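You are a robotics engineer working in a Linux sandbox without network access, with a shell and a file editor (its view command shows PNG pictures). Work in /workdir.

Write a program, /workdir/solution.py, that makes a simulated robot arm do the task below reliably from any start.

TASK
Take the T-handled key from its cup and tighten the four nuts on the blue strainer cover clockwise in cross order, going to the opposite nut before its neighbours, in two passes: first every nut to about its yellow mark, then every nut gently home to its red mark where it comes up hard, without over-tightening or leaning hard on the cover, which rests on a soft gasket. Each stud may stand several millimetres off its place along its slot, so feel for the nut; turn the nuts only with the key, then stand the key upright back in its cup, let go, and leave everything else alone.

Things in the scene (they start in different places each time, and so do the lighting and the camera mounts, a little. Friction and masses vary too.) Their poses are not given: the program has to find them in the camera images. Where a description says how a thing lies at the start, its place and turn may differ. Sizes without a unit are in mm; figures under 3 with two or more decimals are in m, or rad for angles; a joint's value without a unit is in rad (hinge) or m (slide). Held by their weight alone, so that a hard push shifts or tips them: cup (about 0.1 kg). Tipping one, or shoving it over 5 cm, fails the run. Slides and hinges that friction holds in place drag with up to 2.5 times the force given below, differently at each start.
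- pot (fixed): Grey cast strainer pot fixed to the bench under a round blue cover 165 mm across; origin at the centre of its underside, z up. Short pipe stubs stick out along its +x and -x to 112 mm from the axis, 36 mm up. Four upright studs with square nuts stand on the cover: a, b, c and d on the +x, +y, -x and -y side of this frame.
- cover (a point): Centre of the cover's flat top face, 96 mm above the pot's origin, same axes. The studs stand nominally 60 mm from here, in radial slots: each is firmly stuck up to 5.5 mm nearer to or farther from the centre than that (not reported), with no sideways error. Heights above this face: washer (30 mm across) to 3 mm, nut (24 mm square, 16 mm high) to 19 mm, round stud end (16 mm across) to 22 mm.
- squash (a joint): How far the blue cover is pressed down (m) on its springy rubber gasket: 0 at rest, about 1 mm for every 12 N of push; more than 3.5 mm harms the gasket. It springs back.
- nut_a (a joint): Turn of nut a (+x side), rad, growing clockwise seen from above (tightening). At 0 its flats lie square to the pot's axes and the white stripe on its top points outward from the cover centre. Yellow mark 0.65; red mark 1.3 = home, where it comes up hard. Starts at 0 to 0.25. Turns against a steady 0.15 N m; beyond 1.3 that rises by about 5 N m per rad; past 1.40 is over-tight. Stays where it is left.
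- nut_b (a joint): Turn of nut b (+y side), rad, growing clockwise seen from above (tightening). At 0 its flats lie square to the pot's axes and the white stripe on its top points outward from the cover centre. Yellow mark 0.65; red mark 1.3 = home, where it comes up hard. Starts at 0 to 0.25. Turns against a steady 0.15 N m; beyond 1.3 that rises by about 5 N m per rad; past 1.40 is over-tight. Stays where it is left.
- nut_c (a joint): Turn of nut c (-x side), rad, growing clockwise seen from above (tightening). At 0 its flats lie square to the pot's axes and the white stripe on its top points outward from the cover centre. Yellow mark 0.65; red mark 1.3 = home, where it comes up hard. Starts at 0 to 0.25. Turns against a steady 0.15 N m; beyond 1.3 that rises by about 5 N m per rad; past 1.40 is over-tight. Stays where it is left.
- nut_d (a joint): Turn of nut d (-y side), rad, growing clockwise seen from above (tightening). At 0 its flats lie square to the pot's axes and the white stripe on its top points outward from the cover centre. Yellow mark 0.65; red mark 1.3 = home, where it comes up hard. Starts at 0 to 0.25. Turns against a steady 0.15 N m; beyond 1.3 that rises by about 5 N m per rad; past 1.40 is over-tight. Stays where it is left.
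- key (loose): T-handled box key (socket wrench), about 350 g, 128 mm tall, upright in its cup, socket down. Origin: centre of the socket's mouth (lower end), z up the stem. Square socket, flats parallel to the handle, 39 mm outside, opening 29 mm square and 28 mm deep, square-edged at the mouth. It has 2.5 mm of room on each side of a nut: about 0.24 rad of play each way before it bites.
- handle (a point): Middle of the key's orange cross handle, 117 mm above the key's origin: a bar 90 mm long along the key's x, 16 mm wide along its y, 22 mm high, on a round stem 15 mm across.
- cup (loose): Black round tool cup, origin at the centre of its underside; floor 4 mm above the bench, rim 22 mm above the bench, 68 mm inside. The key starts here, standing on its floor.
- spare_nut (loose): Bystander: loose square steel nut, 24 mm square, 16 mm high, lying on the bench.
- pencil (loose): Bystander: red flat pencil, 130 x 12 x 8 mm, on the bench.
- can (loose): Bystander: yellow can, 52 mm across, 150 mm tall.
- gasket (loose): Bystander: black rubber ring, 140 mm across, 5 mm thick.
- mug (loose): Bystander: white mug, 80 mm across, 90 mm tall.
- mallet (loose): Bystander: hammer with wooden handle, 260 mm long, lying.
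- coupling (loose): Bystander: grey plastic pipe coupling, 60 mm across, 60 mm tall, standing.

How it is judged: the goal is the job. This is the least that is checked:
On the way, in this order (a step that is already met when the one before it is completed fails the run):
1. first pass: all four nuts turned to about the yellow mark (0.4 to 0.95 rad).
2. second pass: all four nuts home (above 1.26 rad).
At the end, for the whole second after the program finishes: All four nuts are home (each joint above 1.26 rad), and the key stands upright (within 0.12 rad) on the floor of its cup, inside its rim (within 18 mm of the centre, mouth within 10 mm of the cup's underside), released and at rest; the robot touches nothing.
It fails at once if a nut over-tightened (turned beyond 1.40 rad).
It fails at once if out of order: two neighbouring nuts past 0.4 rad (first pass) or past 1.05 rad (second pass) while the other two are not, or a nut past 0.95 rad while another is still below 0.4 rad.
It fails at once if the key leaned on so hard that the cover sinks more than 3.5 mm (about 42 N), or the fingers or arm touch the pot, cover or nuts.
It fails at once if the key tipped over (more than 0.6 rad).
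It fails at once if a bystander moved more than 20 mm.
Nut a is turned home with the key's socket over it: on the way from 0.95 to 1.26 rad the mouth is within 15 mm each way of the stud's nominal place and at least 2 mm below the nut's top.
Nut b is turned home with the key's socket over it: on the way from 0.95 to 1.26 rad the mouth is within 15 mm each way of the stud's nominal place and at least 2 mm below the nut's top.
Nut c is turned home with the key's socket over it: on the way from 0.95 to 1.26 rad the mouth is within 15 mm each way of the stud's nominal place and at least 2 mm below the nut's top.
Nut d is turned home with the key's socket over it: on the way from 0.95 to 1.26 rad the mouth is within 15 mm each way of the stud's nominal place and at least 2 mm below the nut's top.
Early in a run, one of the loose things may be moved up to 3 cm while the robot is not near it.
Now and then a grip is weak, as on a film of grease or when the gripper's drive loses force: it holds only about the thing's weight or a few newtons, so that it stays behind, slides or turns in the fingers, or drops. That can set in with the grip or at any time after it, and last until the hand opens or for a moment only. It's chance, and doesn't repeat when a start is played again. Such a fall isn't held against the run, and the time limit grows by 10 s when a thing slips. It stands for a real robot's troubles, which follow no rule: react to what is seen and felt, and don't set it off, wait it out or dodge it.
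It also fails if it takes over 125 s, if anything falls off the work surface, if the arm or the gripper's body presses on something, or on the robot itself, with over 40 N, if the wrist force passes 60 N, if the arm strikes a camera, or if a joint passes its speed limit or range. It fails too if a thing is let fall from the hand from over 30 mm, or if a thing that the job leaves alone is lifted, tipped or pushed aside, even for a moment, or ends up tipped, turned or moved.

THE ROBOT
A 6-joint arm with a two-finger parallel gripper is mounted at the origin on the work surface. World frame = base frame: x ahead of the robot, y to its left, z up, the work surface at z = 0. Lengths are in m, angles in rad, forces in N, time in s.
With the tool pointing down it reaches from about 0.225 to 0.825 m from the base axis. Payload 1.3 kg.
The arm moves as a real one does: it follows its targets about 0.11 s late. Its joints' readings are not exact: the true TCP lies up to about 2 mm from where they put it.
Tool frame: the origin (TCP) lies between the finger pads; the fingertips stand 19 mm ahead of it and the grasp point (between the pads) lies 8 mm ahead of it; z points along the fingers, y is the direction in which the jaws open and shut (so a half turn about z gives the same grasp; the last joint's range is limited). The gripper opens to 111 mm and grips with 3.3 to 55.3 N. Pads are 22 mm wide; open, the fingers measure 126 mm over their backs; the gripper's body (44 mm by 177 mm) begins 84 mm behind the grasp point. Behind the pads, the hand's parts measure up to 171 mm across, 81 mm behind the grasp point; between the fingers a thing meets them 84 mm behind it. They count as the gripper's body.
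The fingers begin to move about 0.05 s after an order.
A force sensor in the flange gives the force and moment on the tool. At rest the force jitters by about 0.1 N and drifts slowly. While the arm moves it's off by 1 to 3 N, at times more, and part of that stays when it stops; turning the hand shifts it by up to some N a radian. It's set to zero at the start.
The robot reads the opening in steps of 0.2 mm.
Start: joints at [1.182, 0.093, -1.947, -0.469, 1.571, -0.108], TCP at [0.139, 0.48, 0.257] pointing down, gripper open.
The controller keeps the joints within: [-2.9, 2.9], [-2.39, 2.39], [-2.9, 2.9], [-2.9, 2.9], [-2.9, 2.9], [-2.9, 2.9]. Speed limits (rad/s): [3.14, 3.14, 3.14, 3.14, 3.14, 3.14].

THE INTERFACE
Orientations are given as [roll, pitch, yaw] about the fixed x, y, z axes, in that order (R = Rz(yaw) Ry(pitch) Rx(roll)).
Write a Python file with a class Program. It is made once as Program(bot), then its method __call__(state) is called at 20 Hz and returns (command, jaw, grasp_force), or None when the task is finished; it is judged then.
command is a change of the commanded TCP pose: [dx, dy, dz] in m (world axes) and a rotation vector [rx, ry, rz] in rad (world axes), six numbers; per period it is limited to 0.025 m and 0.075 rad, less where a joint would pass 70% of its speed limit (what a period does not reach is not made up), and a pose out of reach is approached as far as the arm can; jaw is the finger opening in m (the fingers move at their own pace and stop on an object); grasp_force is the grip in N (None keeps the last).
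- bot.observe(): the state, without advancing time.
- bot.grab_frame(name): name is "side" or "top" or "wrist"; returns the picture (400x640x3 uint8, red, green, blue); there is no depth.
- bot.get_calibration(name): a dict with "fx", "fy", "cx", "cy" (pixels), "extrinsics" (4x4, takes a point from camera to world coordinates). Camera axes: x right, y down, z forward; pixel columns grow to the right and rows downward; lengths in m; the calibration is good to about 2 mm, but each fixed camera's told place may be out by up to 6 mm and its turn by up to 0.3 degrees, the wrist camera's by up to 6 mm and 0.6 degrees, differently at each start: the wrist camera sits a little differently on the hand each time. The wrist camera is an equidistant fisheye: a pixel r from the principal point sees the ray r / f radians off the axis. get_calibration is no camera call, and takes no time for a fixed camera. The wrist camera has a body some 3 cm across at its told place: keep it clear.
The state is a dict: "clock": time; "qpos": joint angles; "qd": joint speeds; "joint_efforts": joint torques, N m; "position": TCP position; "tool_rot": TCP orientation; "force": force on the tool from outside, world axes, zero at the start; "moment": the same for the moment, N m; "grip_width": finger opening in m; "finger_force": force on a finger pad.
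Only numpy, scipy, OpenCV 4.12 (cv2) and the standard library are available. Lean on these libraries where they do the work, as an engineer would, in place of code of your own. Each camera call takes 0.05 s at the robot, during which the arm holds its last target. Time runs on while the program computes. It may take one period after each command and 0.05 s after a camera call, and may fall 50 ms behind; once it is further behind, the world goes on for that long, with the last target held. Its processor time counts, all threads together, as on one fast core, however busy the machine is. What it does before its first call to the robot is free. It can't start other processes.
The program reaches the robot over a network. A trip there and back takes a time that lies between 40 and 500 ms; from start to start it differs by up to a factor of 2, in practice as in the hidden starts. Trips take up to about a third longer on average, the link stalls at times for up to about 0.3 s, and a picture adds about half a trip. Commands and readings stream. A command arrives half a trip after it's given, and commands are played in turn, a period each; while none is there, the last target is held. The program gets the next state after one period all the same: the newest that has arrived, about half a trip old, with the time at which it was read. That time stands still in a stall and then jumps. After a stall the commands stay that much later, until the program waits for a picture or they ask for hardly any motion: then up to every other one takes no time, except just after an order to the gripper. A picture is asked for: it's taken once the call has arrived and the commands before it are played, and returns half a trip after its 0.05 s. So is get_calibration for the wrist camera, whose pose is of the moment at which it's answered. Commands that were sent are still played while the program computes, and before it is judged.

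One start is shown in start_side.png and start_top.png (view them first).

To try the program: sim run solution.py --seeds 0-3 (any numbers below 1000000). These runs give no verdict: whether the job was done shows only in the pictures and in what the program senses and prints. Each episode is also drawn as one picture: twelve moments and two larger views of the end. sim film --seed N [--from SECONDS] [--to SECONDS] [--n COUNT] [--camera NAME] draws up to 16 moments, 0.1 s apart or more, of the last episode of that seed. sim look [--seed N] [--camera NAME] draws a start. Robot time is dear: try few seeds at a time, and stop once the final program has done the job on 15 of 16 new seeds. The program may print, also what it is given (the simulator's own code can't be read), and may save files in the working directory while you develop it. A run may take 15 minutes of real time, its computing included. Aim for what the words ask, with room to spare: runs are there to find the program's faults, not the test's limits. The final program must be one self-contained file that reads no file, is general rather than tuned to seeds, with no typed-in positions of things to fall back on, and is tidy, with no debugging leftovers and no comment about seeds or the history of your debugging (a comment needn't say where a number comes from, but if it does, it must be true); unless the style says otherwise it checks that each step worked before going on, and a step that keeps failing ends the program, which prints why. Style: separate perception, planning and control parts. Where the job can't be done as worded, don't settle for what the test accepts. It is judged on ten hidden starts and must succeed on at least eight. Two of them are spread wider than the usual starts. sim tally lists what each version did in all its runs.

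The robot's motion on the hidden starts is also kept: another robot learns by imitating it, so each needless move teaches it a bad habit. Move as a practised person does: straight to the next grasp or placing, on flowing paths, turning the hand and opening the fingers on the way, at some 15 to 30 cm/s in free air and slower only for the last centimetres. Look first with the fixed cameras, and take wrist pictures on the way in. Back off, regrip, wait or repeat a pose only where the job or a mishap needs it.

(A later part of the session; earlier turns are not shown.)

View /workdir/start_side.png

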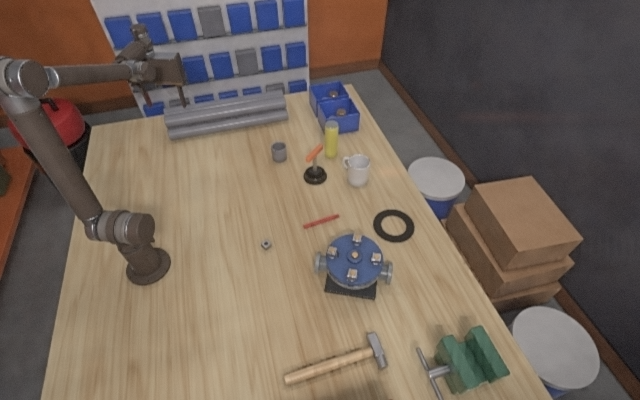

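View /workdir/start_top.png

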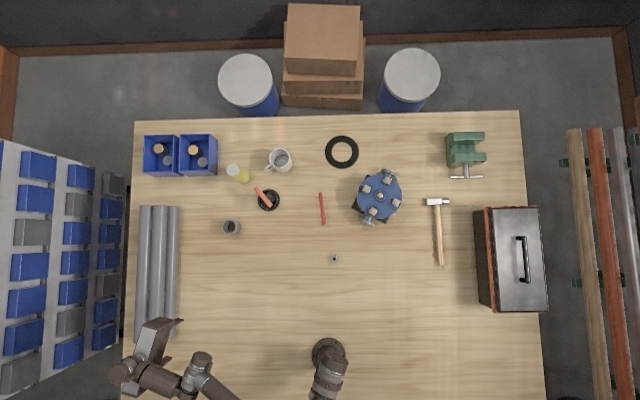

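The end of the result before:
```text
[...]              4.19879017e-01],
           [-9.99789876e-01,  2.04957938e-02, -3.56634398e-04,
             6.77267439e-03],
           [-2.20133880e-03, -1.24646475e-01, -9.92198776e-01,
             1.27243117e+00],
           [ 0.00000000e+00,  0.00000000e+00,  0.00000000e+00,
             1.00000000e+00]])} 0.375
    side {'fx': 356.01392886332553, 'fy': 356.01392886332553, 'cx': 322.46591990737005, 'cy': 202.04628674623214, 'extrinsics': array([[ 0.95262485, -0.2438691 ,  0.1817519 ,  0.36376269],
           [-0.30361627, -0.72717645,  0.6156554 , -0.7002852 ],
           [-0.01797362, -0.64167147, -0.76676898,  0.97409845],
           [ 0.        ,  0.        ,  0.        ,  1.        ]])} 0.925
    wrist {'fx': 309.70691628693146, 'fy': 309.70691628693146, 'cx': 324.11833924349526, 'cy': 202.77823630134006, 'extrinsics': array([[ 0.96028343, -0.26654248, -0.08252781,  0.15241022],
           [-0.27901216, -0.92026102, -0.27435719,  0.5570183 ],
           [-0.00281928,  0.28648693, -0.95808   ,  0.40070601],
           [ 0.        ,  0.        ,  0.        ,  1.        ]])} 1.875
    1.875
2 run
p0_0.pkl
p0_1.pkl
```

```bash
cd /workdir; cat > v.py <<'E'
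import pickle,cv2,numpy as np
rows=[]
for i in (0,1):
    d=pickle.load(open(f'data/p0_{i}.pkl','rb'))
    r=[]
    for n in('top','side'):
        im,c=d[n]; T=np.linalg.inv(c['extrinsics'])
        for p in ([(.55,-.19,.08),(.56,.21,.06)],[(.42,-.27,.08),(.57,.26,.06)])[i]:
            q=T@np.r_[p,1]; u=int(c['fx']*q[0]/q[2]+c['cx']); v=int(c['fy']*q[1]/q[2]+c['cy'])
            r.append(cv2.resize(im[v-45:v+45,u-45:u+45,::-1],None,fx=5,fy=5,interpolation=cv2.INTER_CUBIC))
    rows.append(np.hstack(r))
cv2.imwrite('m.png',np.vstack(rows))
from scipy.spatial.transform import Rotation as R
s=d['s'];T=np.eye(4);T[:3,:3]=R.from_euler('xyz',s['tool_rot']).as_matrix();T[:3,3]=s['position']
print((np.linalg.inv(T)@d['wrist'][1]['extrinsics']).round(4))
E
python3 v.py
```

View /workdir/m.png

```text
[[-1.400e-03 -9.609e-01 -2.769e-01  7.810e-02]
 [ 1.000e+00 -1.300e-03 -4.000e-04 -8.100e-03]
 [-0.000e+00 -2.769e-01  9.609e-01 -1.457e-01]
 [ 0.000e+00  0.000e+00  0.000e+00  1.000e+00]]
```

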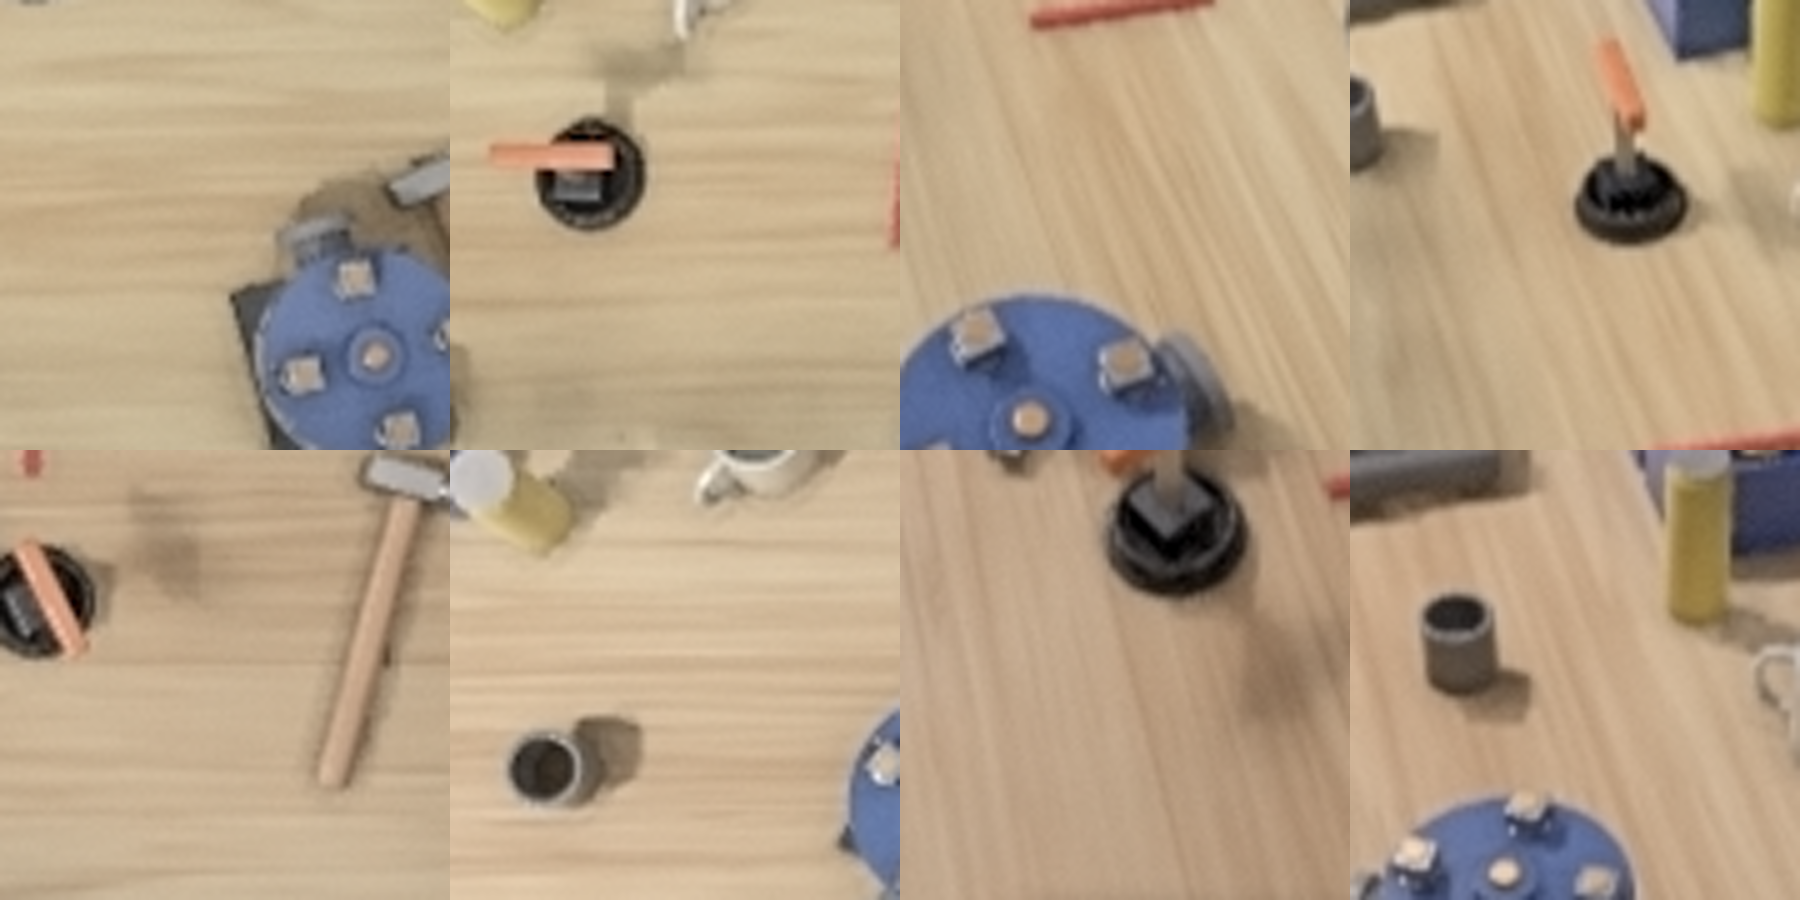

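```bash
cd /workdir; cat > coarse.py <<'E'
import numpy as np, cv2
def project(c,P,fish=False):
    T=c['extrinsics']; q=(P-T[:3,3])@T[:3,:3]
    if fish:
        r=np.hypot(q[...,0],q[...,1])+1e-12; k=np.arctan2(r,q[...,2])/r
    else: k=1/q[...,2]
    return np.stack([c['fx']*q[...,0]*k+c['cx'],c['fy']*q[...,1]*k+c['cy']],-1)
def ortho(im,c,x0,y0,nx,ny,res,z,fish=False):
    X,Y=np.meshgrid(x0+res*np.arange(nx),y0+res*np.arange(ny))
    uv=project(c,np.stack([X,Y,np.full_like(X,z)],-1),fish).astype(np.float32)
    return cv2.remap(im,uv[...,0],uv[...,1],cv2.INTER_CUBIC)
def find(im,c):
    o=ortho(im,c,.2,-.5,300,500,.002,.13); h=cv2.cvtColor(o,cv2.COLOR_RGB2HSV)
    m=cv2.inRange(h,(4,105,120),(14,255,255))
    n,l,st,ce=cv2.connectedComponentsWithStats(m)
    best=None
    for i in range(1,n):
        if st[i,4]<80: continue
        p=np.argwhere(l==i)[:,::-1]*.002+[.2,-.5]; w,v=np.linalg.eigh(np.cov(p.T)); L=np.sqrt(12*w)
        e=abs(L[1]-.09)+abs(L[0]-.018); print(p.mean(0),L)
        if best is None or e<best[0]: best=(e,p.mean(0),np.arctan2(v[1,1],v[0,1]))
    o=ortho(im,c,.2,-.5,300,500,.002,.096); h=cv2.cvtColor(o,cv2.COLOR_RGB2HSV)
    m=cv2.inRange(h,(100,70,40),(125,255,255))
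    k=np.hypot(*np.mgrid[-50:51,-50:51])*.002
    K=(k<.0825)*1.-((k>.086)&(k<.1))*2.
    r=cv2.filter2D(m.astype(np.float32)/255,-1,K); iy,ix=np.unravel_index(r.argmax(),r.shape)
    pc=np.array([.2+.002*ix,-.5+.002*iy])
    p=np.argwhere(m==0)[:,::-1]*.002+[.2,-.5]-pc; d=np.hypot(*p.T); p=p[(d>.045)&(d<.072)]
    yaw=np.angle(np.exp(4j*np.arctan2(p[:,1],p[:,0])).sum())/4
    return best[1],best[2],pc,yaw
if __name__=='__main__':
    import pickle
    for i in(0,1): print(find(*pickle.load(open(f'data/p0_{i}.pkl','rb'))['top']))
E
python3 coarse.py
(cat coarse.py | sed '/^if __name__/,$d'; cat <<'E'
import pickle,time
from scipy.spatial.transform import Rotation as R
def down(y): return R.from_euler('xyz',[np.pi,0,y])
class Program:
    def __init__(s,bot):
        s.bot=bot; s.log=[]; s.pics=[]; s.g=s.run(); s.st=bot.observe()
        s.p=s.st['position'].copy(); s.R=R.from_euler('xyz',s.st['tool_rot']); s.jaw=.111; s.f=50; s.tag=''
    def __call__(s,st):
        s.st=st; r=next(s.g,None); s.log.append((s.tag,st,s.p.copy(),s.R.as_quat()))
        if r is None: pickle.dump((s.log,s.pics,s.top),open('/workdir/data/p1_%d.pkl'%int(s.top[1]['extrinsics'][0,3]*1e4),'wb'))
        return r
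    def step(s,p,Rn):
        c=np.r_[p-s.p,(Rn*s.R.inv()).as_rotvec()]; s.p=np.array(p); s.R=Rn; return c,s.jaw,s.f
    def move(s,p,y,T,hold=0):
        p0,R0=s.p,s.R; rv=(down(y)*R0.inv()).as_rotvec(); n=int(T*20)
        for i in range(1,n+1):
            t=i/n; u=t**3*(10-15*t+6*t*t); yield s.step(p0+(np.array(p)-p0)*u,R.from_rotvec(rv*u)*R0)
        for i in range(hold): yield s.step(s.p,s.R)
    def pic(s,tag):
        a=s.bot.observe(); im=s.bot.grab_frame('wrist'); b=s.bot.observe(); c=s.bot.get_calibration('wrist'); s.pics.append((tag,im,c,a,b,s.bot.observe()))
    def run(s):
        s.top=(s.bot.grab_frame('top'),s.bot.get_calibration('top'))
        k,ky,pc,py=find(*s.top); ky=(ky+np.pi/2-.3)%np.pi-np.pi/2+.3; print(k,ky,pc,py)
        s.tag='tokey'; s.jaw=.06
        yield from s.move([*k,.21],ky,3,4); s.pic('key')
        yield from s.move([*k,.165],ky,.8,4); s.pic('key2')
        yield from s.move([*k,.127],ky,.8,10)
        s.tag='grip'; s.jaw=0
        yield from s.move([*k,.127],ky,1,10); s.pic('grip')
        s.tag='lift'
        yield from s.move([*k,.275],ky,1.2,20); s.pic('lift')
        s.tag='pot'
        yield from s.move([pc[0]-.09*np.cos(py),pc[1]-.09*np.sin(py),.265],py,2,14); s.pic('pot')
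        yield from s.move([*pc,.265],py+.785,1.5,14); s.pic('pot2')
        yield from s.move([*pc,.265],py-.785,2,14); s.pic('pot3')
        yield from s.move([pc[0]+.06*np.cos(py),pc[1]+.06*np.sin(py),.255],py,1.5,14); s.pic('pot4')
        s.tag='turn'
        yield from s.move([pc[0]+.06*np.cos(py),pc[1]+.06*np.sin(py),.255],py-.8,1.,20)
E
) > probe1.py; sim run probe1.py --seeds 0-1; ls data pics
```

```text
[0.59071554 0.0321349 ] [0.01232133 0.10935002]
[0.61168367 0.30413265] [0.01281937 0.06952785]
(array([0.59071554, 0.0321349 ]), np.float64(3.002558303318995), array([ 0.448, -0.294]), np.float64(0.23285641987636804))
[ 0.62561231 -0.12577846] [0.011295   0.11236821]
(array([ 0.62561231, -0.12577846]), np.float64(3.096050398213902), array([0.476, 0.042]), np.float64(-0.4998200651441028))
seed 0: ran (30.58 s)
  peaks (forces smoothed over 0.04 s; joint_speed as a share of its limit): {'wrist_N': 1.62, 'joint_speed': 0.48}
  printed:
    [ 0.62561231 -0.12577846] [0.011295   0.11236821]
    [ 0.62561231 -0.12577846] -0.04554225537589113 [0.476 0.042] -0.4998200651441028
seed 1: ran (30.34 s)
  peaks (forces smoothed over 0.04 s; joint_speed as a share of its limit): {'wrist_N': 1.51, 'joint_speed': 0.47}
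  printed:
    [0.59071554 0.0321349 ] [0.01232133 0.10935002]
    [0.61168367 0.30413265] [0.01281937 0.06952785]
    [0.59071554 0.0321349 ] -0.13903435027079764 [ 0.448 -0.294] 0.23285641987636804
seed 0 drawn, picture: /workdir/pics/film_4_0.png
seed 1 drawn, picture: /workdir/pics/film_4_1.png
2 run
data:
p0_0.pkl
p0_1.pkl
p1_4198.pkl
p1_4382.pkl

pics:
film_4_0.png
film_4_1.png
look_1.png
look_2.png
look_3.png
look_4.png
look_5.png
look_6.png
look_7.png
look_8.png
```

```bash
cd /workdir; cat > v.py <<'E'
import pickle,cv2,numpy as np
from scipy.spatial.transform import Rotation as R
np.set_printoptions(precision=4,suppress=True,linewidth=200)
rows=[]
for f in ('4198','4382'):
    log,pics,top=pickle.load(open(f'data/p1_{f}.pkl','rb'))
    for t,im,c,a,b,e in pics:
        T=np.eye(4);T[:3,:3]=R.from_euler('xyz',e['tool_rot']).as_matrix();T[:3,3]=e['position']
        X=np.linalg.inv(T)@c['extrinsics']
        print(t,a['clock'],b['clock'],e['clock'],b['position'],e['position'],X[:3,3],R.from_matrix(X[:3,:3]).as_rotvec())
    rows.append(np.vstack([p[1][...,::-1] for p in pics[4:]]))
cv2.imwrite('m.png',np.hstack(rows))
for t,s,p,q in log[::4]:
    print(t,'%.2f'%s['clock'],p,(s['position']-p)*1e3,(R.from_euler('xyz',s['tool_rot'])*R.from_quat(q).inv()).as_rotvec(),s['force'].round(2),s['moment'].round(3),s['grip_width'],round(s['finger_force'],1))
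for i in (0,1):
    im=pickle.load(open(f'data/p0_{i}.pkl','rb'))['top'][0]; h=cv2.cvtColor(im,cv2.COLOR_RGB2HSV)
    print(h[191,235:252] if i==0 else '')
E
python3 v.py; python3 -c "import matplotlib"
```

View /workdir/m.png

```text
key 3.5917 4.1667 4.5083 [0.5915 0.0343 0.2117] [0.5916 0.0343 0.2117] [ 0.078  -0.0081 -0.1455] [-0.2204 -0.2208  1.5608]
key2 5.4917 6.05 6.4 [0.5917 0.0338 0.1669] [0.5917 0.0338 0.1669] [ 0.078  -0.0081 -0.1455] [-0.2204 -0.2208  1.5608]
grip 9.2167 9.8 10.1333 [0.5913 0.0345 0.1286] [0.5913 0.0345 0.1286] [ 0.078  -0.0081 -0.1455] [-0.2204 -0.2208  1.5608]
lift 12.325 12.9167 13.2583 [0.5916 0.0344 0.2768] [0.5916 0.0344 0.2767] [ 0.078  -0.0081 -0.1455] [-0.2204 -0.2208  1.5608]
pot 15.9583 16.525 16.8667 [ 0.361  -0.3131  0.2667] [ 0.3614 -0.3128  0.2667] [ 0.078  -0.0081 -0.1455] [-0.2204 -0.2208  1.5609]
pot2 19.0583 19.6167 19.975 [ 0.4488 -0.2921  0.2667] [ 0.4488 -0.2922  0.2667] [ 0.078  -0.0081 -0.1455] [-0.2204 -0.2208  1.5608]
pot3 22.675 23.25 23.5667 [ 0.449  -0.292   0.2656] [ 0.4489 -0.2919  0.2667] [ 0.078  -0.0081 -0.1455] [-0.2204 -0.2208  1.5609]
pot4 25.775 26.3583 26.6833 [ 0.5072 -0.2782  0.2567] [ 0.5073 -0.2782  0.2568] [ 0.078  -0.0081 -0.1455] [-0.2204 -0.2208  1.5608]
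key 3.6083 4.2 4.55 [ 0.6262 -0.1251  0.2117] [ 0.6264 -0.1241  0.2117] [ 0.078  -0.0081 -0.1455] [-0.2204 -0.2208  1.5609]
key2 5.55 6.1167 6.4583 [ 0.6266 -0.1237  0.1669] [ 0.6265 -0.1237  0.1668] [ 0.078  -0.0081 -0.1455] [-0.2203 -0.2207  1.5608]
grip 9.2583 9.8333 10.175 [ 0.6262 -0.1237  0.1286] [ 0.6263 -0.1237  0.1286] [ 0.078  -0.0081 -0.1455] [-0.2204 -0.2208  1.5608]
lift 12.3833 12.95 13.3 [ 0.6265 -0.1237  0.2767] [ 0.6265 -0.1238  0.2767] [ 0.078  -0.0081 -0.1455] [-0.2204 -0.2208  1.5608]
pot 16.0 16.6417 17.0 [0.3978 0.0871 0.2673] [0.3978 0.087  0.2673] [ 0.078  -0.0081 -0.1455] [-0.2204 -0.2208  1.5608]
pot2 19.1917 19.775 20.1167 [0.4769 0.0435 0.2666] [0.4769 0.0439 0.2667] [ 0.078  -0.0081 -0.1455] [-0.2203 -0.2208  1.5608]
pot3 22.8167 23.4167 23.7667 [0.4769 0.044  0.2667] [0.4768 0.044  0.2667] [ 0.078  -0.0081 -0.1455] [-0.2204 -0.2208  1.5609]
pot4 25.9583 26.5583 26.9 [0.5295 0.015  0.2567] [0.5295 0.015  0.2567] [ 0.078  -0.0081 -0.1455] [-0.2204 -0.2208  1.5609]
tokey 0.00 [0.1377 0.4784 0.2558] [-0.022   0.0273  0.0021] [-0.      0.      0.0001] [0. 0. 0.] [-0.    -0.001  0.001] 0.1111 0.0
tokey 0.61 [0.1402 0.4754 0.2555] [-2.4404  3.2132  0.4129] [ 0.0003 -0.0001  0.0068] [ 0.01 -0.13  0.14] [-0.002 -0.003 -0.006] 0.1111 0.0
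tokey 0.81 [0.1507 0.4624 0.2545] [-12.9464  16.2235   1.4156] [0.0003 0.0001 0.0355] [ 0.   -0.33 -0.02] [-0.012 -0.01   0.002] 0.110898 0.0
tokey 1.01 [0.1726 0.4352 0.2525] [-34.7624  43.3598   4.2911] [0.0023 0.0001 0.095 ] [ 0.19  0.11 -0.59] [-0.003  0.01   0.001] 0.08484 0.0
tokey 1.21 [0.2069 0.3928 0.2493] [-64.9873  82.4132  10.3624] [ 0.0127 -0.0031  0.178 ] [-0.17  1.17 -0.22] [0.024 0.05  0.004] 0.061206 0.0
tokey 1.40 [0.2524 0.3364 0.245 ] [-94.1535 119.3871  11.5488] [ 0.0085 -0.0045  0.26  ] [ 0.05  1.68 -0.48] [0.023 0.017 0.016] 0.059994 0.0
tokey 1.61 [0.3068 0.269  0.2399] [-119.6235  151.5478   13.9666] [ 0.0075 -0.0048  0.3304] [0.56 1.54 0.64] [ 0.012  0.001 -0.012] 0.059994 0.0
tokey 1.81 [0.3664 0.1952 0.2343] [-139.5409  176.8002   16.1969] [ 0.0068 -0.0061  0.3859] [ 0.85  0.65 -0.74] [ 0.002 -0.044 -0.01 ] 0.059994 0.0
tokey 2.01 [0.4271 0.1201 0.2286] [-150.2998  190.68     17.4471] [ 0.0054 -0.0078  0.4161] [ 2.77 -1.11  0.23] [-0.021 -0.054 -0.018] 0.059994 0.0
tokey 2.19 [0.4846 0.0489 0.2232] [-155.942   197.3687   18.5841] [ 0.0036 -0.0098  0.4306] [ 2.37 -1.14 -0.97] [-0.051 -0.098 -0.033] 0.059994 0.0
tokey 2.41 [ 0.5349 -0.0135  0.2185] [-144.6803  177.3365   15.3401] [-0.003  -0.0071  0.3896] [ 4.74 -2.23 -0.47] [-0.087 -0.121 -0.02 ] 0.059994 0.0
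tokey 2.61 [ 0.5751 -0.0632  0.2147] [-125.3243  153.8782   14.3067] [-0.0042 -0.0079  0.3359] [ 4.55 -3.72 -0.44] [-0.117 -0.158 -0.036] 0.059994 0.0
tokey 2.81 [ 0.6032 -0.098   0.2121] [-98.7277 120.0944  12.2354] [-0.0076 -0.0081  0.2635] [ 5.59 -4.3  -0.57] [-0.153 -0.175 -0.05 ] 0.059994 0.0
tokey 3.01 [ 0.6192 -0.1178  0.2106] [-68.309   77.3718  10.2025] [-0.0115 -0.011   0.1723] [ 4.1  -7.11  0.29] [-0.179 -0.182 -0.041] 0.059994 0.0
tokey 3.21 [ 0.625  -0.1251  0.2101] [-39.6421  41.6999   7.4219] [-0.0097 -0.0113  0.0935] [ 5.42 -6.63 -0.05] [-0.186 -0.213 -0.055] 0.059994 0.0
tokey 3.41 [ 0.6256 -0.1258  0.21  ] [-18.0873  12.6952   5.3036] [-0.0154 -0.0098  0.0325] [ 5.03 -6.68  0.21] [-0.226 -0.193 -0.052] 0.059994 0.0
tokey 3.61 [ 0.6256 -0.1258  0.2099] [-5.0713  1.3387  3.6761] [-0.0097 -0.0103  0.0039] [ 5.56 -6.46 -0.92] [-0.25  -0.189 -0.081] 0.059994 0.0
tokey 4.75 [ 0.6256 -0.1258  0.2019] [0.8335 1.9219 9.7957] [-0.0038 -0.0096  0.0007] [ 5.5  -6.77  0.25] [-0.222 -0.179 -0.066] 0.059994 0.0
tokey 4.95 [ 0.6256 -0.1258  0.1823] [ 0.8481  1.9197 29.4561] [-0.0038 -0.0097  0.0007] [ 5.54 -6.5  -0.02] [-0.245 -0.177 -0.071] 0.059994 0.0
tokey 5.13 [ 0.6256 -0.1258  0.1672] [ 1.4096  1.8146 43.0619] [-0.0036 -0.0096  0.0008] [ 4.83 -6.8  -0.53] [-0.235 -0.168 -0.084] 0.059994 0.0
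tokey 5.34 [ 0.6256 -0.1258  0.165 ] [ 2.5675  1.5482 31.7207] [-0.0044 -0.0133  0.0007] [ 5.62 -6.48  0.43] [-0.23  -0.169 -0.074] 0.059994 0.0
tokey 5.55 [ 0.6256 -0.1258  0.1649] [ 1.2312  1.9109 10.7541] [-0.0034 -0.0096  0.0007] [ 5.76 -6.26  0.85] [-0.209 -0.206 -0.077] 0.059994 0.0
tokey 6.65 [ 0.6256 -0.1258  0.1582] [0.9313 2.068  8.7421] [-0.0033 -0.0102  0.0007] [ 5.83 -6.47 -0.01] [-0.218 -0.175 -0.061] 0.059994 0.0
tokey 6.85 [ 0.6256 -0.1258  0.1416] [ 0.9174  2.083  25.2814] [-0.0032 -0.0102  0.0007] [ 6.04 -6.45  0.26] [-0.226 -0.2   -0.072] 0.059994 0.0
tokey 7.06 [ 0.6256 -0.1258  0.1289] [ 1.0712  2.0597 35.4856] [-0.0033 -0.0104  0.0008] [ 5.58 -6.55  0.58] [-0.219 -0.183 -0.075] 0.059994 0.0
tokey 7.26 [ 0.6256 -0.1258  0.127 ] [ 0.7944  2.1259 24.3235] [-0.0029 -0.009   0.0007] [ 5.72 -6.17 -0.19] [-0.223 -0.197 -0.066] 0.059994 0.0
tokey 7.45 [ 0.6256 -0.1258  0.127 ] [0.6883 2.1102 9.8116] [-0.0029 -0.0087  0.0007] [ 5.71 -6.2  -0.06] [-0.241 -0.191 -0.077] 0.059994 0.0
tokey 7.64 [ 0.6256 -0.1258  0.127 ] [0.7132 2.1156 2.1049] [-0.0029 -0.009   0.0007] [ 5.91 -6.31 -0.07] [-0.195 -0.19  -0.071] 0.059994 0.0
grip 7.86 [ 0.6256 -0.1258  0.127 ] [1.0149 2.0547 1.9444] [-0.0033 -0.0104  0.0007] [ 5.94 -6.29  0.14] [-0.208 -0.197 -0.076] 0.059994 0.0
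grip 8.06 [ 0.6256 -0.1258  0.127 ] [1.0282 2.0203 1.9677] [-0.0033 -0.0105  0.0007] [ 6.09 -6.23 -0.03] [-0.22  -0.194 -0.076] 0.059994 0.0
grip 8.26 [ 0.6256 -0.1258  0.127 ] [1.0364 2.0276 1.9763] [-0.0034 -0.0105  0.0007] [ 6.23 -6.26  0.27] [-0.199 -0.198 -0.058] 0.052520000000000004 0.0
grip 8.46 [ 0.6256 -0.1258  0.127 ] [1.0258 2.041  1.9629] [-0.0033 -0.0104  0.0007] [ 5.97 -6.18  0.24] [-0.216 -0.204 -0.084] 0.021816000000000002 0.0
grip 8.65 [ 0.6256 -0.1258  0.127 ] [1.0068 2.0489 1.922 ] [-0.0033 -0.0103  0.0008] [ 5.97 -6.48  0.07] [-0.22 -0.19 -0.07] 0.000808 0.0
grip 8.86 [ 0.6256 -0.1258  0.127 ] [0.7975 2.1173 1.6869] [-0.0031 -0.0099  0.0007] [ 5.83 -6.37 -0.06] [-0.223 -0.211 -0.093] 0.000404 0.0
grip 9.04 [ 0.6256 -0.1258  0.127 ] [0.6338 2.1506 1.5623] [-0.0031 -0.0095  0.0008] [ 5.67 -6.47  0.22] [-0.22  -0.202 -0.062] 0.000404 0.0
lift 9.26 [ 0.6256 -0.1258  0.1271] [0.6446 2.1119 1.4765] [-0.0033 -0.0095  0.0008] [ 5.57 -6.56  0.29] [-0.225 -0.181 -0.078] 0.000404 0.0
lift 10.38 [ 0.6256 -0.1258  0.1365] [ 0.638   2.1171 -7.9934] [-0.0033 -0.0095  0.0008] [ 5.57 -6.72  0.31] [-0.239 -0.187 -0.088] 0.000404 0.0
lift 10.58 [ 0.6256 -0.1258  0.1677] [  0.6575   2.1075 -39.1316] [-0.0033 -0.0095  0.0007] [ 5.75 -6.68  0.21] [-0.215 -0.171 -0.077] 0.000404 0.0
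lift 10.76 [ 0.6256 -0.1258  0.2125] [  0.2518   2.208  -84.151 ] [-0.0027 -0.0075  0.0007] [ 5.59 -7.04  0.99] [-0.234 -0.192 -0.08 ] 0.000404 0.0
lift 10.97 [ 0.6256 -0.1258  0.2525] [  -2.3019    2.9142 -109.8413] [0.0009 0.005  0.0007] [ 6.03 -7.14 -0.08] [-0.237 -0.212 -0.075] 0.000404 0.0
lift 11.18 [ 0.6256 -0.1258  0.2726] [ -1.2155   2.5961 -88.0285] [0.0001 0.0025 0.0007] [ 5.04 -6.06 -1.32] [-0.225 -0.185 -0.065] 0.000404 0.0
lift 11.38 [ 0.6256 -0.1258  0.275 ] [ -0.3389   2.3973 -47.2368] [-0.0006 -0.0002  0.0008] [ 5.74 -7.18  0.06] [-0.221 -0.2   -0.062] 0.000404 0.0
lift 11.58 [ 0.6256 -0.1258  0.275 ] [  0.0662   2.2688 -14.4344] [-0.0011 -0.0018  0.0007] [ 5.6  -6.34  0.01] [-0.216 -0.202 -0.071] 0.000404 0.0
lift 11.78 [ 0.6256 -0.1258  0.275 ] [ 0.394   2.1543 -2.1059] [-0.0021 -0.0051  0.0007] [ 6.15 -6.84  0.12] [-0.224 -0.199 -0.073] 0.000404 0.0
lift 11.98 [ 0.6256 -0.1258  0.275 ] [0.5176 2.1335 0.0309] [-0.0026 -0.007   0.0007] [ 6.13 -6.57 -0.21] [-0.234 -0.209 -0.076] 0.000404 0.0
lift 12.18 [ 0.6256 -0.1258  0.275 ] [0.737  2.0774 1.1718] [-0.0031 -0.0089  0.0007] [ 5.87 -6.66 -0.37] [-0.22  -0.182 -0.072] 0.000404 0.0
pot 12.38 [ 0.6256 -0.1257  0.275 ] [0.8533 2.0049 1.5814] [-0.0033 -0.0095  0.0008] [ 5.64 -6.17 -0.15] [-0.22  -0.185 -0.074] 0.000404 0.0
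pot 13.50 [ 0.6219 -0.1224  0.2748] [ 4.5399 -1.3593  1.8744] [-0.0034 -0.0098  0.008 ] [ 5.78 -6.43 -0.17] [-0.226 -0.208 -0.07 ] 0.000404 0.0
pot 13.70 [ 0.6076 -0.1091  0.2742] [ 18.9074 -14.5889   2.4874] [-0.0035 -0.0097  0.0366] [ 5.85 -6.4  -0.18] [-0.209 -0.204 -0.063] 0.000404 0.0
pot 13.90 [ 0.5804 -0.0841  0.273 ] [ 45.8469 -39.5875   5.085 ] [-0.0044 -0.0116  0.0871] [ 5.41 -6.58 -0.09] [-0.228 -0.184 -0.068] 0.000404 0.0
pot 14.10 [ 0.543  -0.0495  0.2714] [ 74.7023 -68.1434   7.2649] [-0.0063 -0.0121  0.1421] [ 5.81 -6.55  1.  ] [-0.234 -0.221 -0.08 ] 0.000404 0.0
pot 14.30 [ 0.5006 -0.0105  0.2695] [ 96.3555 -87.5271   7.6152] [-0.0066 -0.0108  0.1864] [ 6.17 -6.94  0.34] [-0.261 -0.216 -0.083] 0.000404 0.0
pot 14.49 [0.4599 0.0271 0.2678] [106.4351 -96.1055   8.5614] [-0.0064 -0.0115  0.2064] [ 6.05 -7.17  0.43] [-0.262 -0.206 -0.096] 0.000404 0.0
pot 14.69 [0.4271 0.0574 0.2663] [ 99.2943 -89.0036   8.7948] [-0.007  -0.0121  0.1926] [ 5.92 -8.34  0.08] [-0.281 -0.188 -0.087] 0.000404 0.0
pot 14.90 [0.4063 0.0766 0.2654] [ 76.3036 -67.2051   8.2126] [-0.0063 -0.0128  0.1476] [ 4.18 -9.21 -0.64] [-0.299 -0.143 -0.097] 0.000404 0.0
pot 15.10 [0.3979 0.0843 0.265 ] [ 48.2804 -36.8985   7.1764] [ 0.0036 -0.0142  0.098 ] [ 5.04 -8.01  0.82] [-0.307 -0.161 -0.119] 0.000404 0.0
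pot 15.30 [0.397  0.0851 0.265 ] [ 21.4602 -11.5785   6.6414] [ 0.0019 -0.0172  0.0473] [ 4.7  -9.51 -0.26] [-0.34  -0.153 -0.12 ] 0.000404 0.0
pot 15.48 [0.397  0.0851 0.265 ] [6.9801 1.9415 6.1398] [ 0.0041 -0.0179  0.0185] [ 4.57 -9.17  0.77] [-0.289 -0.131 -0.108] 0.000404 0.0
pot 15.69 [0.397  0.0851 0.265 ] [1.3337 3.7239 3.2871] [-0.003  -0.0113  0.0042] [ 5.66 -9.58 -0.12] [-0.323 -0.18  -0.098] 0.000404 0.0
pot 15.88 [0.397  0.0851 0.265 ] [0.8286 3.1949 2.5861] [-0.0054 -0.0096  0.0026] [ 5.53 -9.48  0.06] [-0.327 -0.183 -0.111] 0.000404 0.0
pot 17.10 [0.3977 0.0848 0.265 ] [0.1265 2.2507 2.3058] [-0.0071 -0.0089 -0.0065] [ 5.38 -9.25  0.11] [-0.323 -0.16  -0.101] 0.000404 0.0
pot 17.30 [0.4039 0.0814 0.265 ] [-6.0528  5.6223  2.2799] [-0.0068 -0.009  -0.0679] [ 5.15 -9.57  0.05] [-0.323 -0.173 -0.088] 0.000404 0.0
pot 17.50 [0.4177 0.0739 0.265 ] [-19.7487  13.1847   2.013 ] [-0.0063 -0.0088 -0.2035] [ 5.2  -9.53  0.04] [-0.336 -0.173 -0.102] 0.000404 0.0
pot 17.70 [0.4365 0.0636 0.265 ] [-37.646   21.3719  -1.3946] [-0.0078 -0.0011 -0.3563] [ 4.53 -9.07  0.29] [-0.305 -0.188 -0.101] 0.000404 0.0
pot 17.89 [0.4553 0.0533 0.265 ] [-48.3441  26.006   -3.5293] [-0.0094  0.0042 -0.4449] [ 5.73 -7.41 -0.09] [-0.299 -0.178 -0.088] 0.000404 0.0
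pot 18.09 [0.4691 0.0457 0.265 ] [-45.3963  24.3734  -3.5652] [-0.008   0.0038 -0.4152] [ 4.69 -7.81  0.4 ] [-0.255 -0.188 -0.081] 0.000404 0.0
pot 18.29 [0.4753 0.0424 0.265 ] [-32.7588  17.3618  -3.6422] [-0.0058  0.0041 -0.2859] [ 6.09 -6.52  0.33] [-0.217 -0.2   -0.062] 0.000404 0.0
pot 18.50 [0.476 0.042 0.265] [-16.3295   8.4787  -3.7125] [-0.0033  0.0044 -0.1214] [ 4.93 -5.36 -0.19] [-0.173 -0.189 -0.059] 0.000404 0.0
pot 18.70 [0.476 0.042 0.265] [-6.3444  2.7096 -3.7876] [-0.0019  0.0045 -0.024 ] [ 5.57 -4.6  -0.25] [-0.177 -0.191 -0.055] 0.000404 0.0
pot 18.90 [0.476 0.042 0.265] [-1.4517  0.7951 -1.2202] [-0.0007 -0.0026 -0.    ] [ 5.55 -4.4  -0.11] [-0.176 -0.183 -0.052] 0.000404 0.0
pot 19.10 [0.476 0.042 0.265] [0.1065 0.9109 0.6531] [-0.0002 -0.0074  0.0008] [ 5.37 -4.35 -0.03] [-0.15  -0.176 -0.042] 0.000404 0.0
pot 20.21 [0.476 0.042 0.265] [0.8638 1.9423 1.68  ] [-0.0003 -0.0103  0.0066] [ 5.2  -4.03 -0.03] [-0.143 -0.154 -0.048] 0.000404 0.0
pot 20.41 [0.476 0.042 0.265] [0.8675 1.9453 1.683 ] [-0.0006 -0.0103  0.0643] [ 5.04 -3.9   0.13] [-0.129 -0.158 -0.05 ] 0.000404 0.0
pot 20.62 [0.476 0.042 0.265] [0.857  1.9538 1.6775] [-0.0013 -0.0102  0.2064] [ 5.24 -4.02 -0.09] [-0.141 -0.173 -0.061] 0.000404 0.0
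pot 20.82 [0.476 0.042 0.265] [0.8571 1.9814 1.67  ] [-0.0023 -0.0101  0.4072] [ 4.99 -4.49  0.01] [-0.171 -0.16  -0.046] 0.000404 0.0
pot 21.00 [0.476 0.042 0.265] [0.8644 1.9674 1.6723] [-0.0033 -0.0099  0.6034] [ 4.94 -5.2   0.12] [-0.166 -0.189 -0.068] 0.000404 0.0
pot 21.23 [0.476 0.042 0.265] [0.8053 2.1468 1.676 ] [-0.0052 -0.0092  0.6943] [ 6.6  -6.8   0.26] [-0.221 -0.174 -0.052] 0.000404 0.0
pot 21.43 [0.476 0.042 0.265] [1.2774 2.2266 2.3807] [-0.0081 -0.0098  0.6969] [ 5.85 -7.46 -0.29] [-0.27  -0.182 -0.085] 0.000404 0.0
pot 21.62 [0.476 0.042 0.265] [1.8218 2.2175 3.1733] [-0.0102 -0.0111  0.5877] [  5.26 -10.04  -0.05] [-0.359 -0.155 -0.121] 0.000404 0.0
pot 21.82 [0.476 0.042 0.265] [1.7615 2.3081 2.981 ] [-0.0097 -0.0088  0.4131] [  4.59 -11.39   0.03] [-0.397 -0.137 -0.124] 0.000404 0.0
pot 22.02 [0.476 0.042 0.265] [1.8054 2.3249 2.9429] [-0.0092 -0.0073  0.2018] [  2.28 -12.59   0.14] [-0.429 -0.076 -0.138] 0.000404 0.0
pot 22.21 [0.476 0.042 0.265] [1.834  2.3258 2.9545] [-0.0088 -0.0066  0.0657] [  1.79 -13.22  -0.46] [-0.449 -0.056 -0.145] 0.000404 0.0
pot 22.43 [0.476 0.042 0.265] [1.5565 2.2009 2.6758] [-0.0092 -0.0046  0.0004] [  1.55 -13.15   0.2 ] [-0.458 -0.046 -0.132] 0.000404 0.0
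pot 22.62 [0.476 0.042 0.265] [1.1336 2.0721 2.0843] [-0.0098 -0.0018 -0.0041] [  1.33 -13.61   0.04] [-0.448 -0.037 -0.12 ] 0.000404 0.0
pot 22.82 [0.476 0.042 0.265] [0.9533 2.0304 1.8453] [-0.0102 -0.0008 -0.0025] [  1.61 -13.09  -0.23] [-0.439 -0.047 -0.12 ] 0.000404 0.0
pot 23.96 [0.4779 0.041  0.2646] [-1.0079  2.9991  2.0827] [-0.0104 -0.0003 -0.0273] [  1.59 -13.26   0.13] [-0.457 -0.043 -0.126] 0.000404 0.0
pot 24.06 [0.4846 0.0373 0.2634] [-7.7456  6.6658  3.3292] [-0.0104 -0.0007 -0.1274] [  1.35 -13.5    0.03] [-0.452 -0.045 -0.129] 0.000404 0.0
pot 24.37 [0.4958 0.0312 0.2612] [-18.5946  12.7803   5.5544] [-0.0102 -0.0018 -0.2895] [  1.54 -13.38   0.3 ] [-0.464 -0.06  -0.124] 0.000404 0.0
pot 24.57 [0.5088 0.0241 0.2588] [-31.477   19.9433   7.7317] [-0.0102 -0.002  -0.4775] [  1.27 -13.18   0.42] [-0.457 -0.03  -0.137] 0.000404 0.0
pot 24.77 [0.5201 0.0179 0.2566] [-39.3993  25.6947   8.7479] [-0.0107 -0.0006 -0.5817] [  0.96 -13.35  -0.1 ] [-0.422 -0.046 -0.121] 0.000404 0.0
pot 24.97 [0.5268 0.0143 0.2554] [-37.353   25.7589   8.1408] [-0.0105 -0.0009 -0.545 ] [  1.82 -12.34   0.2 ] [-0.421 -0.078 -0.124] 0.000404 0.0
pot 25.17 [0.5286 0.0133 0.255 ] [-26.8061  19.9486   6.0743] [-0.0103 -0.0017 -0.3871] [  3.44 -12.22   0.17] [-0.389 -0.104 -0.103] 0.000404 0.0
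pot 25.37 [0.5287 0.0132 0.255 ] [-14.3463  13.0806   3.5814] [-0.0099 -0.002  -0.1985] [  4.18 -11.07   0.81] [-0.38  -0.159 -0.107] 0.000404 0.0
pot 25.56 [0.5287 0.0132 0.255 ] [-5.3331  8.2076  1.8425] [-0.0091 -0.0024 -0.0637] [ 5.   -9.93 -0.35] [-0.352 -0.169 -0.106] 0.000404 0.0
pot 25.75 [0.5287 0.0132 0.255 ] [-0.8224  5.7805  1.0168] [-0.0082 -0.0031  0.0001] [ 4.72 -9.38  0.75] [-0.311 -0.165 -0.11 ] 0.000404 0.0
turn 25.96 [0.5287 0.0132 0.255 ] [0.5307 3.496  1.453 ] [-0.0077 -0.0058  0.007 ] [ 4.99 -9.73  0.35] [-0.337 -0.164 -0.104] 0.000404 0.0
turn 26.92 [0.5287 0.0132 0.255 ] [0.874  1.7595 1.6764] [-0.0076 -0.007   0.0831] [ 4.97 -9.72 -0.01] [-0.337 -0.155 -0.109] 0.000404 0.0
turn 27.31 [0.5287 0.0132 0.255 ] [0.8765 1.7675 1.6684] [-0.0084 -0.006   0.3258] [ 4.88 -9.8   0.01] [-0.338 -0.157 -0.1  ] 0.000404 0.0
turn 27.49 [0.5287 0.0132 0.255 ] [0.8793 1.7782 1.6916] [-0.0093 -0.0049  0.6005] [ 5.08 -9.3   0.47] [-0.328 -0.158 -0.09 ] 0.000404 0.0
turn 27.70 [0.5287 0.0132 0.255 ] [0.9526 1.7918 1.75  ] [-0.0094 -0.0048  0.6379] [  4.51 -10.36  -0.27] [-0.366 -0.148 -0.106] 0.000404 0.0
turn 27.92 [0.5287 0.0132 0.255 ] [1.8327 1.5089 3.0328] [-0.0102 -0.008   0.3746] [  3.91 -12.77  -0.23] [-0.408 -0.101 -0.14 ] 0.000404 0.0
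turn 28.12 [0.5287 0.0132 0.255 ] [1.8103 1.3099 2.9549] [-0.0095 -0.0065  0.1095] [  1.54 -12.92   0.12] [-0.434 -0.045 -0.137] 0.000404 0.0
turn 28.31 [0.5287 0.0132 0.255 ] [1.7876 1.3426 2.7829] [-0.009  -0.0054  0.0042] [  1.05 -13.25   0.12] [-0.438 -0.035 -0.135] 0.000404 0.0
turn 28.42 [0.5287 0.0132 0.255 ] [1.4153 1.195  2.3769] [-0.0097 -0.0033 -0.0039] [  0.93 -13.28   0.45] [-0.461 -0.047 -0.136] 0.000404 0.0
turn 28.72 [0.5287 0.0132 0.255 ] [0.9941 1.1205 1.8347] [-0.0101 -0.0007 -0.0035] [  1.56 -13.2    0.21] [-0.443 -0.052 -0.137] 0.000404 0.0
turn 28.90 [0.5287 0.0132 0.255 ] [0.9109 1.048  1.7441] [-0.0103 -0.0002 -0.0023] [  1.34 -13.45   0.21] [-0.446 -0.042 -0.121] 0.000404 0.0
[[ 11 112 219]
 [ 11 115 216]
 [ 11 113 217]
 [ 10 111 220]
 [ 10 111 220]
 [ 10 110 220]
 [ 10 107 222]
 [ 10 104 225]
 [ 10 104 225]
 [ 10 104 224]
 [ 10 102 225]
 [ 10 105 222]
 [  9 102 224]
 [  9 103 223]
 [  9 103 223]
 [ 10 102 224]
 [  9  97 225]]

Traceback (most recent call last):
  File "<string>", line 1, in <module>
    import matplotlib
ModuleNotFoundError: No module named 'matplotlib'
```

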